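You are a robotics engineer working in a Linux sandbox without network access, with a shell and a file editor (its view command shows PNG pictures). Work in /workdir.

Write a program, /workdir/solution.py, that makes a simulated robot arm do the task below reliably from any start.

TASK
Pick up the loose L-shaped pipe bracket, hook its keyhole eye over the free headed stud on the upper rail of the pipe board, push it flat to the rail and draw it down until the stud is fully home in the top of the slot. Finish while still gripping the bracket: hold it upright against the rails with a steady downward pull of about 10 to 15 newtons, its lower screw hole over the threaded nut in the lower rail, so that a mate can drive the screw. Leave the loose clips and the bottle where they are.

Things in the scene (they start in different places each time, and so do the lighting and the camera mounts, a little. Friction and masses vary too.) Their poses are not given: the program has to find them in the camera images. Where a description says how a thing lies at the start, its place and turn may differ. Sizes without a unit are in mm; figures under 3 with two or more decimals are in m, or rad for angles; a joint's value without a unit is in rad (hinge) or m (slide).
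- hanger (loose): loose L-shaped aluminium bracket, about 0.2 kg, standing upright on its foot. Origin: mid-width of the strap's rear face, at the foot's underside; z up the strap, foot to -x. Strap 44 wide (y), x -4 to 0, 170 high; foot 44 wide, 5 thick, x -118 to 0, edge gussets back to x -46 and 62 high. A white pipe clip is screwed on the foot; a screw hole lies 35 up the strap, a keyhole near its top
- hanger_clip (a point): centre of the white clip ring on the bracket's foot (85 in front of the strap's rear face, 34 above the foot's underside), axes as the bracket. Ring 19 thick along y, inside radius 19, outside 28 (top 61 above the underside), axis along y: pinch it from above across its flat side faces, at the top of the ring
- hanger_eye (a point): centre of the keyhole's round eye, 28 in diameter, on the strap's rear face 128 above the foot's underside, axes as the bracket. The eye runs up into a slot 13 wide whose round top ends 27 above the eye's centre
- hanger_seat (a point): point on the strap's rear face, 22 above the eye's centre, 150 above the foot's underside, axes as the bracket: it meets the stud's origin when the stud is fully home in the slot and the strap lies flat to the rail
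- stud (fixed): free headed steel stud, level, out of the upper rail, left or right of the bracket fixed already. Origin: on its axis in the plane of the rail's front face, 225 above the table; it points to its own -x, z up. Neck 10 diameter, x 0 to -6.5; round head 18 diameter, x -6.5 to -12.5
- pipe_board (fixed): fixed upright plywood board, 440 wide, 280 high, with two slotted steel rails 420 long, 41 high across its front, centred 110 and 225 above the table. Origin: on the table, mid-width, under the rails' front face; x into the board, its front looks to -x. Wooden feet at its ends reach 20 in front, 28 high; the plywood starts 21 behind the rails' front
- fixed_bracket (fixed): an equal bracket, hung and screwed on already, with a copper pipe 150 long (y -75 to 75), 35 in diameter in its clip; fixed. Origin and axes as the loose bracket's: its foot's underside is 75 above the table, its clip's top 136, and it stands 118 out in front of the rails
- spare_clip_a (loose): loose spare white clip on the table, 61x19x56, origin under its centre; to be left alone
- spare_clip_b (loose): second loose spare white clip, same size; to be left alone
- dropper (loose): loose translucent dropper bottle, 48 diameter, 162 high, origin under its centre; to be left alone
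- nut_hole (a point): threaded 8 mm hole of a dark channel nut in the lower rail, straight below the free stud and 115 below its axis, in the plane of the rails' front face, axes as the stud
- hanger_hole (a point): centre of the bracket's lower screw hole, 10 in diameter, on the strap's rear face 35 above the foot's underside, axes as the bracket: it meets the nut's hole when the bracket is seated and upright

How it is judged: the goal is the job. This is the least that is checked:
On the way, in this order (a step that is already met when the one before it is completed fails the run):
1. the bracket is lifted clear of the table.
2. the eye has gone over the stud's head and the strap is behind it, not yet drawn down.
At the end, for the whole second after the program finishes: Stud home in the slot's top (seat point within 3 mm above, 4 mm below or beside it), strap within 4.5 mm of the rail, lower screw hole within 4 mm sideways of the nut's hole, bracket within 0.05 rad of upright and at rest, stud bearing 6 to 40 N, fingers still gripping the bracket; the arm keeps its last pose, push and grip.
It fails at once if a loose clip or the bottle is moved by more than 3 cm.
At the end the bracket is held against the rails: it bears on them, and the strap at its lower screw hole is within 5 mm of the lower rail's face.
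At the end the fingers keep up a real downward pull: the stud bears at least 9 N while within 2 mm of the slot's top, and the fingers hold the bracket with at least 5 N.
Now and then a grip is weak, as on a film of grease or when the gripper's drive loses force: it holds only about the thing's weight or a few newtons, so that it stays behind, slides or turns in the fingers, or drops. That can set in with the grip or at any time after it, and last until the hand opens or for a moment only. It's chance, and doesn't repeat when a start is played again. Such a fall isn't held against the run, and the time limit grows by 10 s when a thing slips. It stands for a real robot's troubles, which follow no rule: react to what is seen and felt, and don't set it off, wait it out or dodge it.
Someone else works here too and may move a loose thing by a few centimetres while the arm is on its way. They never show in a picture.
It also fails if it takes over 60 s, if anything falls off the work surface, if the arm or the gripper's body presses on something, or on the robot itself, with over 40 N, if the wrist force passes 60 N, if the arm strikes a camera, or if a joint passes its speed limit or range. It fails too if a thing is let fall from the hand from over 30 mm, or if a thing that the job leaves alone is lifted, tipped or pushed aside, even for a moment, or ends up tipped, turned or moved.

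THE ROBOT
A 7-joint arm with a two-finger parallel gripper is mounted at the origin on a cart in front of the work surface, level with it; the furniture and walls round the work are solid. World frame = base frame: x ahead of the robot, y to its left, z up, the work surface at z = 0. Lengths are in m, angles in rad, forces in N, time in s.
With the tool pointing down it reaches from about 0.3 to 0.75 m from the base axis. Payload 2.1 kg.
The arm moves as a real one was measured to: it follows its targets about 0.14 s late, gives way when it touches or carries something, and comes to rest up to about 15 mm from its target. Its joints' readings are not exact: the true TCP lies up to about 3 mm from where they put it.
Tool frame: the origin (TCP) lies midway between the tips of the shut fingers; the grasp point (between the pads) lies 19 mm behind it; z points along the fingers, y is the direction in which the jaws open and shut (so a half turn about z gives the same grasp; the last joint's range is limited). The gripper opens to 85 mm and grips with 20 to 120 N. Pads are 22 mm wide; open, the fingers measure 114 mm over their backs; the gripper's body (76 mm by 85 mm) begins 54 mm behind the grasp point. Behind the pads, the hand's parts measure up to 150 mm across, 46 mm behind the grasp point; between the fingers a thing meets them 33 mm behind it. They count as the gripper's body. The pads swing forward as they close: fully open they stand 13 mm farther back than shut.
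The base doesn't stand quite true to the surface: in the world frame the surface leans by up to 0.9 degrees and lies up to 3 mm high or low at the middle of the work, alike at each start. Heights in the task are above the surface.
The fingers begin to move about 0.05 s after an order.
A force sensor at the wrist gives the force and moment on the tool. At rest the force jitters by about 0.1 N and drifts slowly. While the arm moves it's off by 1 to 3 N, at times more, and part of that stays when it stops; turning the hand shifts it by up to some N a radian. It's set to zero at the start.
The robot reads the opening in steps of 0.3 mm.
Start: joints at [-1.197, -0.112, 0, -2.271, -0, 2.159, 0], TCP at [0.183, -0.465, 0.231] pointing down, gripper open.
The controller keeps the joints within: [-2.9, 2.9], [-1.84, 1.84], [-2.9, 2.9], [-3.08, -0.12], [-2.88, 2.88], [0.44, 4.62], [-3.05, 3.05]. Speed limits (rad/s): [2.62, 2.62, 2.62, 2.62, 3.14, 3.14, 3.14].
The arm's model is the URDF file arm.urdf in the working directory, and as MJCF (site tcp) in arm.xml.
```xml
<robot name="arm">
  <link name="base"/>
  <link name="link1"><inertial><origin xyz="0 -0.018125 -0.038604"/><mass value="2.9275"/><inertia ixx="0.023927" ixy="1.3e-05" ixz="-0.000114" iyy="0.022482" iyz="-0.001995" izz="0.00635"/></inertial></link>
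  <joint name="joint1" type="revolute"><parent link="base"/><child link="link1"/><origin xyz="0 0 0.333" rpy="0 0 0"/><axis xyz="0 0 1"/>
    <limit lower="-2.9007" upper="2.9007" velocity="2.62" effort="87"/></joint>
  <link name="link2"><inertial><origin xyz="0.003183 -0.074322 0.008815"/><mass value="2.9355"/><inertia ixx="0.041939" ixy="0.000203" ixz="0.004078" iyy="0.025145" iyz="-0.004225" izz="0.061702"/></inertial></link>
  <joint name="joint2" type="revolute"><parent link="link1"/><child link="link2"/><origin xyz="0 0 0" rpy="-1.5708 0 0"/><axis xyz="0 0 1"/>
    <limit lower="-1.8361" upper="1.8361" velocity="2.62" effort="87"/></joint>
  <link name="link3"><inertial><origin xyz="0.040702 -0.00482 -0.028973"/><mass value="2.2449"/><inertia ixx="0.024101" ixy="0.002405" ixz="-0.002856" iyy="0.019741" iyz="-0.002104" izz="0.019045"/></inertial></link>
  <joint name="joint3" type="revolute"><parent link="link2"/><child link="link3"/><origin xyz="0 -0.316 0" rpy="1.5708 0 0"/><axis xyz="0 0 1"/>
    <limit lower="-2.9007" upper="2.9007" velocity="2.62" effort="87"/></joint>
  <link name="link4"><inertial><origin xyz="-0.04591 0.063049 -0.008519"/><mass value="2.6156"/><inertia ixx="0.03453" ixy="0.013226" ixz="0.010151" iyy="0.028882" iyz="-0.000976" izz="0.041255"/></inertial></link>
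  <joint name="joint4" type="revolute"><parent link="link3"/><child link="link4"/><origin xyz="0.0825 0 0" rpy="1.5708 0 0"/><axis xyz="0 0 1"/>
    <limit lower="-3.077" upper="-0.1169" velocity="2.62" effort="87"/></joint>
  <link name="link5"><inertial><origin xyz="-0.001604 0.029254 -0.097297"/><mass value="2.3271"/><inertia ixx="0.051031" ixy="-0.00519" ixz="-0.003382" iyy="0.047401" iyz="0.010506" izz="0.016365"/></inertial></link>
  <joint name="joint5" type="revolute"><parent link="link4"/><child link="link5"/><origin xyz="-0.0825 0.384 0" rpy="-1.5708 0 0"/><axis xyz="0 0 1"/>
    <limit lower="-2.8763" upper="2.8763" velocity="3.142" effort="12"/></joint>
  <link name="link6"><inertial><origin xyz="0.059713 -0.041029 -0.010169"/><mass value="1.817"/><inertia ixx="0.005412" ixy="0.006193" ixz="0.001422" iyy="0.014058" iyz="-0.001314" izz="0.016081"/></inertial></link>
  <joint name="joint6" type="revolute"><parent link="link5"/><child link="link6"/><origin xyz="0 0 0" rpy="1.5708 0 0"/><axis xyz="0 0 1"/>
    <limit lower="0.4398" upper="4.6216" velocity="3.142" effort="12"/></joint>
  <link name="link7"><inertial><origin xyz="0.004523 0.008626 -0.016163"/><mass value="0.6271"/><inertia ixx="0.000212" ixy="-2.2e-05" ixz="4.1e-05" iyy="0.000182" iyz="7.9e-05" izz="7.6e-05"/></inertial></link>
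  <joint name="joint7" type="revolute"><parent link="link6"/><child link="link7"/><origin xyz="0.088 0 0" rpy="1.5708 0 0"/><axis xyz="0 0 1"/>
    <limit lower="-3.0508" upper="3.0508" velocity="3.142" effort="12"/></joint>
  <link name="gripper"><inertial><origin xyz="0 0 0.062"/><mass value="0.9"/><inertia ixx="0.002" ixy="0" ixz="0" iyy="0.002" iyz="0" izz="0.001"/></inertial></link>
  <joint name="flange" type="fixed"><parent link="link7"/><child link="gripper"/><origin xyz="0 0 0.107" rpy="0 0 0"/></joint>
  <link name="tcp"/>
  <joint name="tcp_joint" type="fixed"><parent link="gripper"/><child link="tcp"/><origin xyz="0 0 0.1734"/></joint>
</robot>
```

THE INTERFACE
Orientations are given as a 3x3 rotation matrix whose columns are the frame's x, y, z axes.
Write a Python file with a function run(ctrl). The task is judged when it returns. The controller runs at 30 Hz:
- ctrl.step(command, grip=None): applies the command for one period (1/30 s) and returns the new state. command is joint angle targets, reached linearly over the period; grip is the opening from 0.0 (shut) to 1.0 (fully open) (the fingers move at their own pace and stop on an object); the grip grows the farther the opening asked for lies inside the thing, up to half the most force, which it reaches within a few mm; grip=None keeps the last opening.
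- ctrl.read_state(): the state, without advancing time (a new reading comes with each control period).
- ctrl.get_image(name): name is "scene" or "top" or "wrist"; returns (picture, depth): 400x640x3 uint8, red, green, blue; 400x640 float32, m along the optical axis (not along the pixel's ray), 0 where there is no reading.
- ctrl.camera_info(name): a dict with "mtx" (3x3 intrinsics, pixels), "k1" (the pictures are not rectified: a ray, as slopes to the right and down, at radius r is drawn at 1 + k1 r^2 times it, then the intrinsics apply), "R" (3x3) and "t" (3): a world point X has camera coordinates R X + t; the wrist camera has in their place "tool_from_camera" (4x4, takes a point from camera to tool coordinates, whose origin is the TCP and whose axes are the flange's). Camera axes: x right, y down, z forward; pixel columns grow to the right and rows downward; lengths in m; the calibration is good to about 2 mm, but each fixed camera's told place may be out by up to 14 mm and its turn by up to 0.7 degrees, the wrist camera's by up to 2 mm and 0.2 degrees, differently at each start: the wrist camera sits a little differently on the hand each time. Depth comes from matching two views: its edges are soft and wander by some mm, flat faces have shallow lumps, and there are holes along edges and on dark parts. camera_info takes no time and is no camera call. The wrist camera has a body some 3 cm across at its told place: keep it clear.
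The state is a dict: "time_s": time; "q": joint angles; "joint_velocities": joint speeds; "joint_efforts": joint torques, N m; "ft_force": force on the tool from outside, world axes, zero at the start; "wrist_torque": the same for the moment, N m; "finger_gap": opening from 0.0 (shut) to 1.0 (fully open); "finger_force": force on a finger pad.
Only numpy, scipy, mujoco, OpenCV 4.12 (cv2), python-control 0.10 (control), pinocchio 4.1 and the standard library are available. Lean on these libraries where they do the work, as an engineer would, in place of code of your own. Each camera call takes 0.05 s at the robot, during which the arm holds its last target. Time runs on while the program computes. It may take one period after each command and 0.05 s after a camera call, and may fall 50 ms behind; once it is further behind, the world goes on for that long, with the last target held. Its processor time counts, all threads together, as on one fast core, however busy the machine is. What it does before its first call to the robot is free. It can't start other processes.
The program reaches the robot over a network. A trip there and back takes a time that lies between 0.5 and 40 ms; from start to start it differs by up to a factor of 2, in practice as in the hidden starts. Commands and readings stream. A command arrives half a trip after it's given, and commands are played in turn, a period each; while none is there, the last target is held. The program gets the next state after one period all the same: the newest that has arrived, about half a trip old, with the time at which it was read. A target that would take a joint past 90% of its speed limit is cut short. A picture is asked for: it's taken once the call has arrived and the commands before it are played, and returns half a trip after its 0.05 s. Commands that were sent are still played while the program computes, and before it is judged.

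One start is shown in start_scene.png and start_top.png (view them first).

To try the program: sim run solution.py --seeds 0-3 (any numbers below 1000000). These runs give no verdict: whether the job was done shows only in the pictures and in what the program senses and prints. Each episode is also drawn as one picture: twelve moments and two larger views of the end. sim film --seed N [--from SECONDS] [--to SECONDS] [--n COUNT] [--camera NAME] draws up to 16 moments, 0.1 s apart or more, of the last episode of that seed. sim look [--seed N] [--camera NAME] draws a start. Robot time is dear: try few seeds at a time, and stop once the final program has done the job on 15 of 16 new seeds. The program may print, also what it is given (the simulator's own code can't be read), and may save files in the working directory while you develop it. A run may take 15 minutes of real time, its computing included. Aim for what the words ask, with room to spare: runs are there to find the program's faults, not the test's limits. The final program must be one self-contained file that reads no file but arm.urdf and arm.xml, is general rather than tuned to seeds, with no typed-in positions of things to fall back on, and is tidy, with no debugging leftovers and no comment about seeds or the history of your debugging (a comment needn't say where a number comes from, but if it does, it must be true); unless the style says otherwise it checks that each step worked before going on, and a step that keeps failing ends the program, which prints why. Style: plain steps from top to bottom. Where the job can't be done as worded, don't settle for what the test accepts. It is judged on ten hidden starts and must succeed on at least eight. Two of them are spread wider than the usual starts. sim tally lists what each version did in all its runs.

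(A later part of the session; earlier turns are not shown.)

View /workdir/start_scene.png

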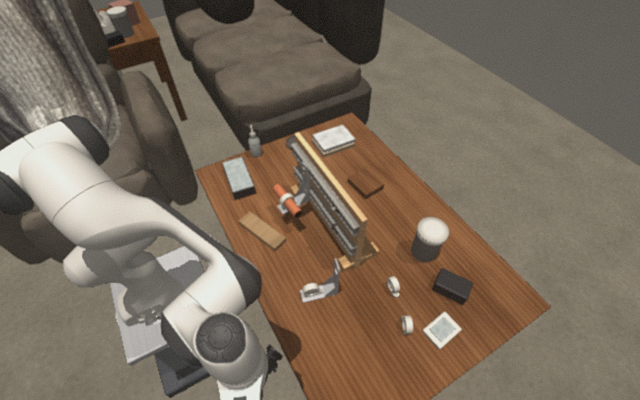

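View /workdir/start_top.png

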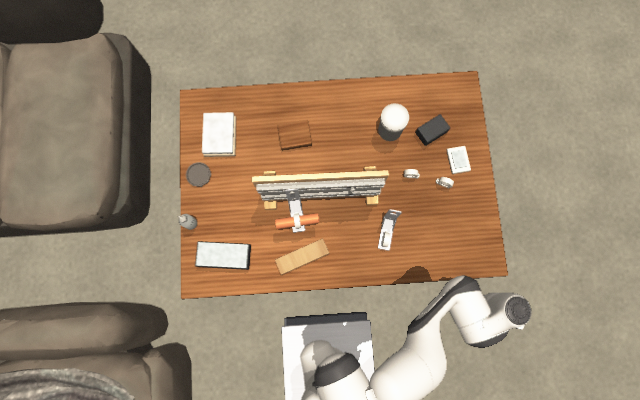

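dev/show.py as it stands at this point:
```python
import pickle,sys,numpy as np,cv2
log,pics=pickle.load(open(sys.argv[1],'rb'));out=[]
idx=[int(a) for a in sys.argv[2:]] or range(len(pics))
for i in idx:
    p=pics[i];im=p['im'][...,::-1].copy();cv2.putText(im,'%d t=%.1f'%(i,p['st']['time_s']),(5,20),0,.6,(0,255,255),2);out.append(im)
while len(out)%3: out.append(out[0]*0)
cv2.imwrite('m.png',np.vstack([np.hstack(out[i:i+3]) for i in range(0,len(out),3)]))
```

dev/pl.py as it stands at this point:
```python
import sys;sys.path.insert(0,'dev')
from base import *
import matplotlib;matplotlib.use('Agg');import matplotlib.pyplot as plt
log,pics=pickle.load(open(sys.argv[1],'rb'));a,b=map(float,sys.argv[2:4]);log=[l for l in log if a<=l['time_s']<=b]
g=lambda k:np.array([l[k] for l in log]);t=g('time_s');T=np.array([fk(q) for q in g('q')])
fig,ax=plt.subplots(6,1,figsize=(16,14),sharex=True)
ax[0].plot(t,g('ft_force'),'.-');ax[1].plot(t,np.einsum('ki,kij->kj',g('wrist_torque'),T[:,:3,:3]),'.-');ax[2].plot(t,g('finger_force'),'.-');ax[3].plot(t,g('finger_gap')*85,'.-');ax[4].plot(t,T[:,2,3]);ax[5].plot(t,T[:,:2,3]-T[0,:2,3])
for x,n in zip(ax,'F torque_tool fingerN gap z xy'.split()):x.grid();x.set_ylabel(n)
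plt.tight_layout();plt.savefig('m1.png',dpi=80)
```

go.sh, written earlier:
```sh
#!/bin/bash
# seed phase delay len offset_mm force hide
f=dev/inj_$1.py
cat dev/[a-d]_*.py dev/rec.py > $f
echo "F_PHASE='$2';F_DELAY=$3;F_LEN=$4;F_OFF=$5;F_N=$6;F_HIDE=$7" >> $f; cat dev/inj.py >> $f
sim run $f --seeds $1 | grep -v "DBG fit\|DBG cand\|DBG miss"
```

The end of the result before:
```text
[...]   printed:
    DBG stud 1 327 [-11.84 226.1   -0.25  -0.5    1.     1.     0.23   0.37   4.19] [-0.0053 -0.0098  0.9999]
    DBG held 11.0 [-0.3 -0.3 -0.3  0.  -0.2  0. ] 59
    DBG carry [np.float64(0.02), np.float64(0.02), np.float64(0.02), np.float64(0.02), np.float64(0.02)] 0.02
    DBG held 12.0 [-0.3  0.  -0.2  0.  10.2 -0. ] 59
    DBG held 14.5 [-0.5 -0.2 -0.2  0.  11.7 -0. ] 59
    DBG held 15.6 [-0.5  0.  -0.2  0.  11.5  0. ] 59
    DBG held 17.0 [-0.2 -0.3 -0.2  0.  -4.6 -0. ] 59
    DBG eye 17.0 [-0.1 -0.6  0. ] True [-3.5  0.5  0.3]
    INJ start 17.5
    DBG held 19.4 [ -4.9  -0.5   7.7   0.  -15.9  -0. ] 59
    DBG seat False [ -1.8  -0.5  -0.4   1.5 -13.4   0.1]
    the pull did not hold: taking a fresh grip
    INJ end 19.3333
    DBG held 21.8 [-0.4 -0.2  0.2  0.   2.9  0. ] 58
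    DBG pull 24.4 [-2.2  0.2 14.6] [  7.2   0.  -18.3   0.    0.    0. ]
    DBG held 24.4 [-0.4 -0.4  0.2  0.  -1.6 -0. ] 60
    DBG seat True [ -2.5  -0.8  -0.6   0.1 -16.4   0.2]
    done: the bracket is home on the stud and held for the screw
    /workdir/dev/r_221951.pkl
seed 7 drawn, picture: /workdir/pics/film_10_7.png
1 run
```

```bash
cd /workdir; python3 -c "
import pickle
l,_=pickle.load(open('dev/r_221497.pkl','rb'));print([(round(x['time_s'],1),round(x['finger_force'],1)) for x in l if 18<x['time_s']<20.3][::3])"
dev/go.sh 8 hook_on 0.7 0.12 1.6 1 0; dev/go.sh 9 hook_on 1.3 99 2.5 -5 0
```

```text
[(18.0, 58.5), (18.1, 58.5), (18.2, 58.5), (18.3, 31.8), (18.4, 28.3), (18.7, 24.8), (18.8, 21.3), (18.9, 17.8), (19.0, 14.5), (19.1, 11.2), (19.2, 7.7), (19.3, 4.9), (19.4, 2.5), (19.5, 2.7), (19.6, 1.9), (19.7, 2.5), (19.8, 3.0), (19.9, 3.3), (20.0, 3.4), (20.2, 3.4), (20.3, 3.4)]
seed 8: ran (34.09 s, 0.73 s of it while the program computed)
  peaks (forces smoothed over 0.04 s; joint_speed as a share of its limit): {'wrist_N': 13.8, 'joint_speed': 0.4}; upsets: ['hanger was moved 16 mm at 8.5 s']
  printed:
    DBG stud 1 274 [-11.89 226.76  -0.5    0.     1.     1.     0.27   0.36   3.52] [-0.0035 -0.013   0.9999]
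    DBG held 11.9 [-0.8 -0.5 -0.1  0.  -3.5 -0. ] 58
    DBG carry [np.float64(0.157), np.float64(0.156), np.float64(0.055), np.float64(0.055), np.float64(0.055)] 0.055
    DBG held 13.2 [-1.  -0.3 -0.1  0.   8.2  0. ] 58
    DBG held 16.8 [-1.  -0.3 -0.1  0.   5.5 -0. ] 59
    INJ start 17.5
    INJ end 17.6333
    DBG held 18.4 None 0
    starting over: the bracket slipped in the fingers
    DBG held 25.0 [-0.8 -0.7 -0.1  0.  -1.5 -0. ] 58
    DBG carry [np.float64(0.041), np.float64(0.041), np.float64(0.041), np.float64(0.041), np.float64(0.041)] 0.041
    DBG held 26.1 [-0.9 -0.5 -0.1  0.  10.3  0. ] 59
    DBG held 26.9 [-1.  -0.7 -0.2  0.  10.5 -0. ] 59
    DBG held 27.8 [-0.9 -0.4 -0.2  0.   9.3 -0. ] 59
    DBG held 29.2 [-0.6 -0.4 -0.2  0.  -4.8  0. ] 59
    DBG eye 29.2 [-0.5  0.  -0.3] True [-4.5 -0.1  0.1]
    DBG pull 32.6 [-3.6  0.1 14.7] [  1.3   0.  -14.7   0.    0.    0. ]
    DBG held 32.7 [ -0.3  -0.4  -0.1   0.  -18.6  -0. ] 60
    DBG seat True [ -2.3   0.   -0.9   0.2 -12.7  -0.8]
    done: the bracket is home on the stud and held for the screw
    /workdir/dev/r_222535.pkl
seed 8 drawn, picture: /workdir/pics/film_11_8.png
1 run
seed 9: ran (37.68 s, 1.17 s of it while the program computed)
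  peaks (forces smoothed over 0.04 s; joint_speed as a share of its limit): {'wrist_N': 13.37, 'joint_speed': 0.44}; upsets: ['hanger was moved 22 mm at 8.6 s']
  printed:
    DBG stud 1 330 [-11.76 226.47   0.25   0.     1.75   1.     0.18   0.16   3.06] [-0.0015 -0.0107  0.9999]
    DBG held 12.9 [ 0.   0.9 -0.2  0.   0.4  0. ] 59
    DBG carry [np.float64(0.149), np.float64(0.147), np.float64(0.043), np.float64(0.043), np.float64(0.043)] 0.043
    DBG held 13.9 [-0.3  0.7 -0.2  0.   9.3  0. ] 59
    DBG held 17.9 [-0.2  0.9 -0.2  0.   8.9  0. ] 59
    INJ start 19.25
    DBG held 19.6 None 0
    starting over: the bracket slipped in the fingers
    DBG held 19.9 None 0
    INJ end 21.4167
    DBG held 28.2 [-0.9  0.9 -0.4  0.  -2.1 -0. ] 58
    DBG carry [np.float64(0.02), np.float64(0.041), np.float64(0.042), np.float64(0.042), np.float64(0.042)] 0.02
    DBG held 29.0 [-1.1  0.5 -0.4  0.   9.1 -0. ] 59
    DBG held 29.8 [-1.1  0.6 -0.3  0.  11.   0. ] 59
    DBG held 30.8 [-1.1  0.7 -0.4  0.  10.1  0. ] 59
    DBG held 32.2 [-0.7  0.8 -0.4  0.  -4.5 -0. ] 59
    DBG eye 32.2 [ 0.   0.2 -0.4] True [-3.6  0.4 -0.5]
    DBG pull 36.1 [-3.2  0.  14.5] [  1.    0.  -15.6   0.    0.    0. ]
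    DBG held 36.2 [ -0.5   0.8  -0.3   0.  -17.4  -0. ] 60
    DBG seat True [ -2.1   0.1  -0.8  -0.3 -12.1  -0.2]
    done: the bracket is home on the stud and held for the screw
    /workdir/dev/r_223017.pkl
seed 9 drawn, picture: /workdir/pics/film_12_9.png
1 run
```

```bash
cd /workdir; python3 dev/show.py dev/r_223017.pkl 8 9 10 11 12 13; python3 dev/pl.py dev/r_223017.pkl 17 30
```

View /workdir/m.png

View /workdir/m1.png

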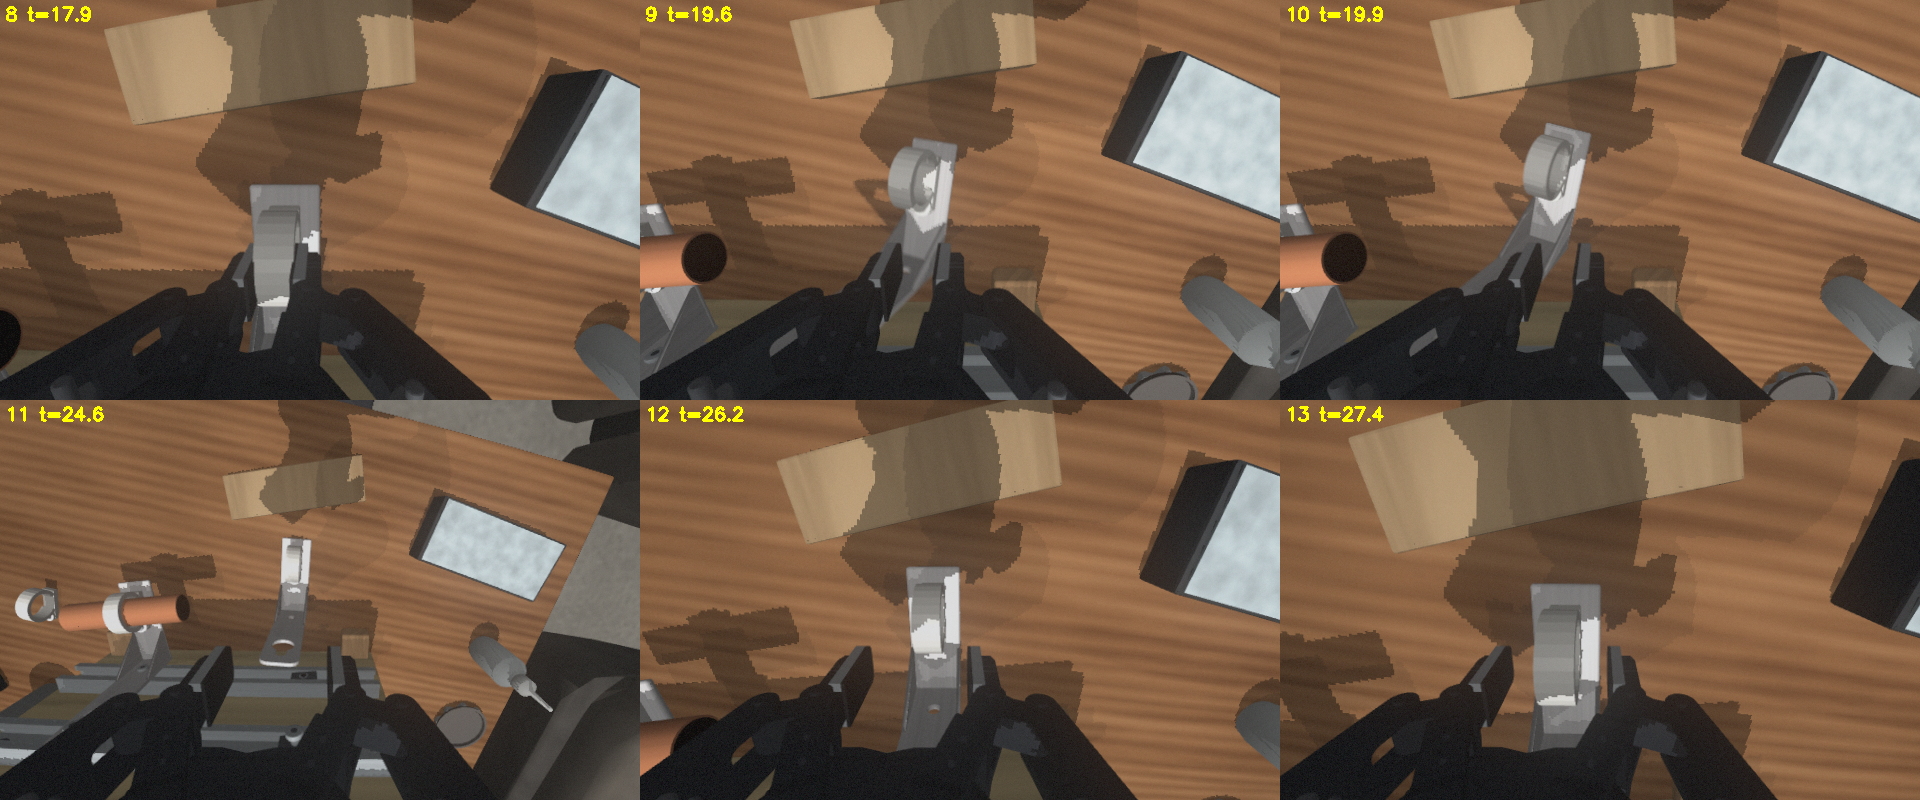

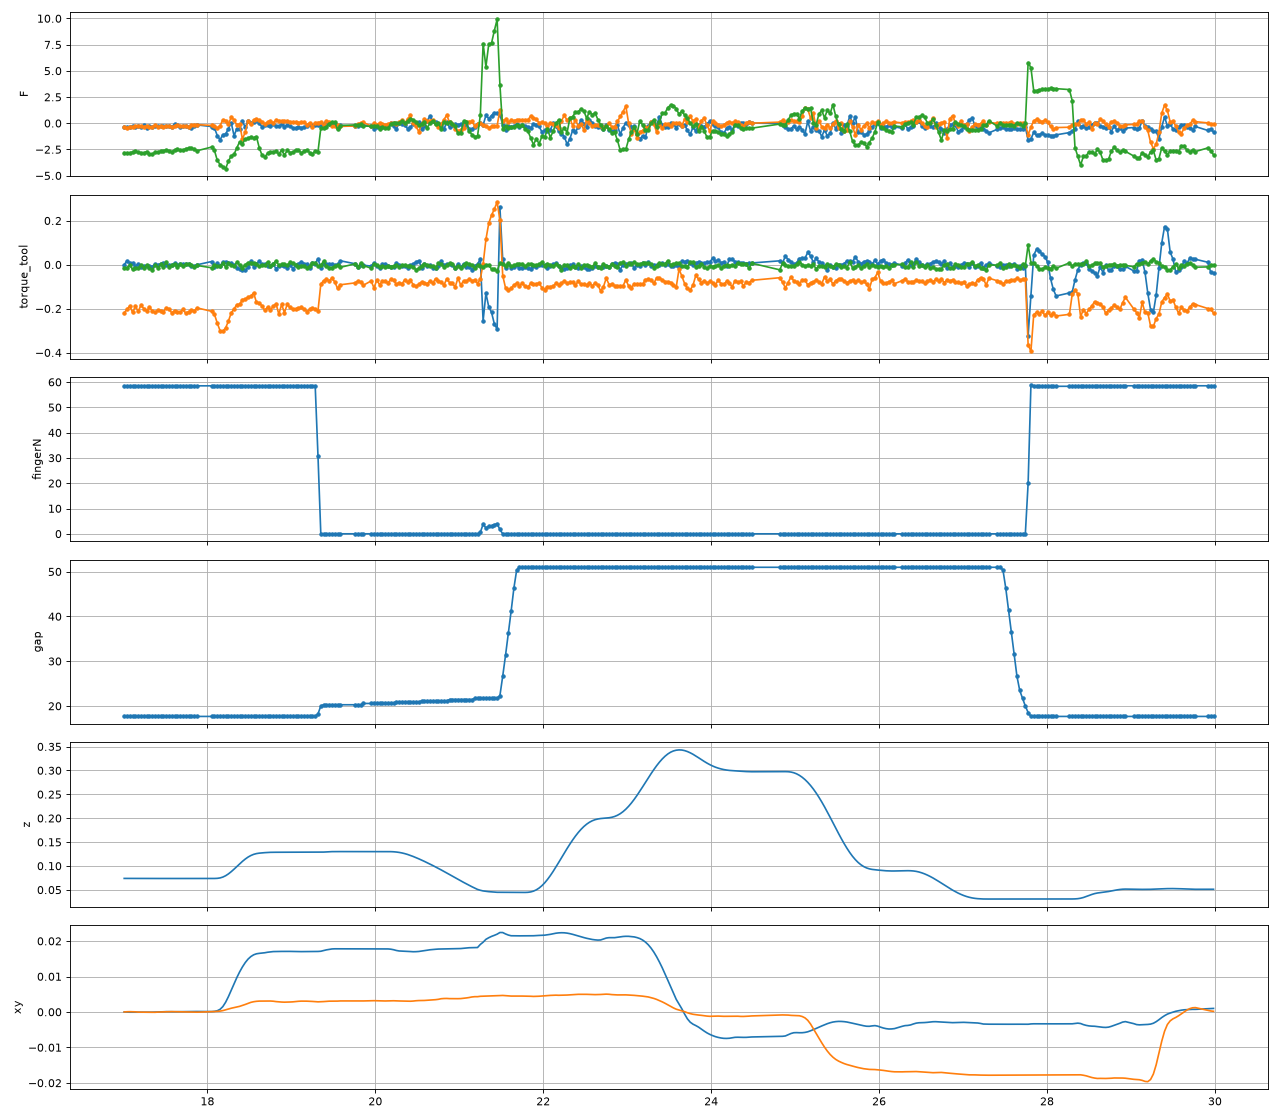

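```bash
cd /workdir; dev/go.sh 10 hook_on 0.5 99 1.08 1.5 1; dev/go.sh 11 carry 0 99 1.08 1.0 1;  dev/go.sh 12 draw_down 2.6 99 1.08 2 1
```

```text
seed 10: ran (18.18 s, 0.76 s of it while the program computed)
  peaks (forces smoothed over 0.04 s; joint_speed as a share of its limit): {'wrist_N': 23.42, 'joint_speed': 0.54}
  printed:
    DBG stud 1 296 [-12.04 227.26   0.     0.75   1.5    1.25   0.2    0.37   3.11] [-0.0032 -0.0092  1.    ]
    DBG held 9.9 [-0.4 -0.4 -0.1  0.  -0.2 -0. ] 59
    DBG carry [np.float64(0.039), np.float64(0.04), np.float64(0.04), np.float64(0.04), np.float64(0.04)] 0.039
    DBG held 10.9 [-0.5 -0.6  0.   0.   5.6  0. ] 58
    DBG held 14.0 [-0.4 -0.2  0.   0.   8.  -0. ] 58
    INJ start 14.5
    DBG held 15.3 None 59
    starting over: the bracket slipped in the fingers
    DBG held 15.6 None 59
    stopped: the hand bumped into something
    /workdir/dev/r_223593.pkl
seed 10 drawn, picture: /workdir/pics/film_13_10.png
1 run
seed 11: ran (36.25 s, 0.72 s of it while the program computed)
  peaks (forces smoothed over 0.04 s; joint_speed as a share of its limit): {'wrist_N': 13.26, 'joint_speed': 0.44}
  printed:
    DBG stud 1 273 [-11.96 225.98  -0.25  -0.5    1.25   0.75   0.26   0.38   3.6 ] [-0.0034 -0.0144  0.9999]
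    DBG held 12.1 [-0.4  0.2 -0.3  0.   0.8  0. ] 59
    DBG carry [np.float64(0.157), np.float64(0.157), np.float64(0.141), np.float64(0.043), np.float64(0.043)] 0.043
    INJ start 12.15
    DBG held 13.1 [ -2.9   1.  -18.2   0.  310.8   0. ] 59
    starting over: the bracket slipped in the fingers
    DBG held 13.3 [ -2.8   0.9 -18.2   0.  310.1   0. ] 59
    INJ end 14.8167
    DBG held 22.3 [-0.6  0.5 -0.3  0.  -0.3  0. ] 58
    DBG carry [np.float64(0.157), np.float64(0.157), np.float64(0.143), np.float64(0.043), np.float64(0.043)] 0.043
    DBG held 23.5 [-0.9  0.7 -0.3  0.  13.4  0. ] 59
    DBG held 28.5 [-0.7  0.6 -0.2  0.   9.   0. ] 59
    DBG held 30.0 [-0.8  0.5 -0.2  0.  12.9  0. ] 59
    DBG held 31.4 [-0.4  0.9 -0.3  0.  -3.2  0. ] 59
    DBG eye 31.4 [-0.3  0.8 -0.1] True [-4.4 -0.1  0.4]
    DBG pull 34.8 [-3.7 -1.  14.7] [  1.1   0.  -14.    0.    0.    0. ]
    DBG held 34.8 [ -0.3   0.5  -0.3   0.  -14.4  -0. ] 60
    DBG seat True [ -2.    0.3  -2.1  -1.6 -11.5   0.9]
    done: the bracket is home on the stud and held for the screw
    /workdir/dev/r_224108.pkl
seed 11 drawn, picture: /workdir/pics/film_14_11.png
1 run
seed 12: ran (29.49 s, 0.76 s of it while the program computed)
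  peaks (forces smoothed over 0.04 s; joint_speed as a share of its limit): {'wrist_N': 12.41, 'joint_speed': 0.44}
  printed:
    DBG stud 1 329 [-11.75 226.36  -0.25  -0.25   1.     0.75   0.26   0.36   2.86] [-0.0045 -0.0106  0.9999]
    DBG held 11.3 [-0.7  0.3 -0.4  0.  -0.2  0. ] 58
    DBG carry [np.float64(0.043), np.float64(0.043), np.float64(0.043), np.float64(0.043), np.float64(0.043)] 0.043
    DBG held 12.5 [-0.9  0.2 -0.3  0.   8.4  0. ] 59
    DBG held 16.4 [-0.9  0.1 -0.4  0.   9.2 -0. ] 59
    DBG held 17.8 [-0.9  0.4 -0.4  0.   6.9  0. ] 59
    DBG held 19.3 [-0.5  0.2 -0.3  0.  -7.2  0. ] 59
    DBG eye 19.3 [ 0.   0.1 -0.5] True [-4.1  0.7  1.2]
    INJ start 21.8833
    DBG held 22.6 [-0.6 -0.1 11.   0.  -6.6  0. ] 59
    DBG seat False [-0.6 -0.4  0.8 -1.5  0.9  0.3]
    the pull did not hold: taking a fresh grip
    INJ end 22.5167
    DBG held 25.1 [ 0.   0.1 -0.6  0.  -0.8 -0. ] 58
    DBG pull 28.0 [-2.   0.7 14.4] [  6.1   0.  -16.4   0.    0.    0. ]
    DBG held 28.1 [ 0.  -0.2 -0.5  0.   1.6  0. ] 59
    DBG seat True [ -2.5  -0.9  -0.3   0.1 -14.   -0.3]
    done: the bracket is home on the stud and held for the screw
    /workdir/dev/r_224592.pkl
seed 12 drawn, picture: /workdir/pics/film_15_12.png
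1 run
```

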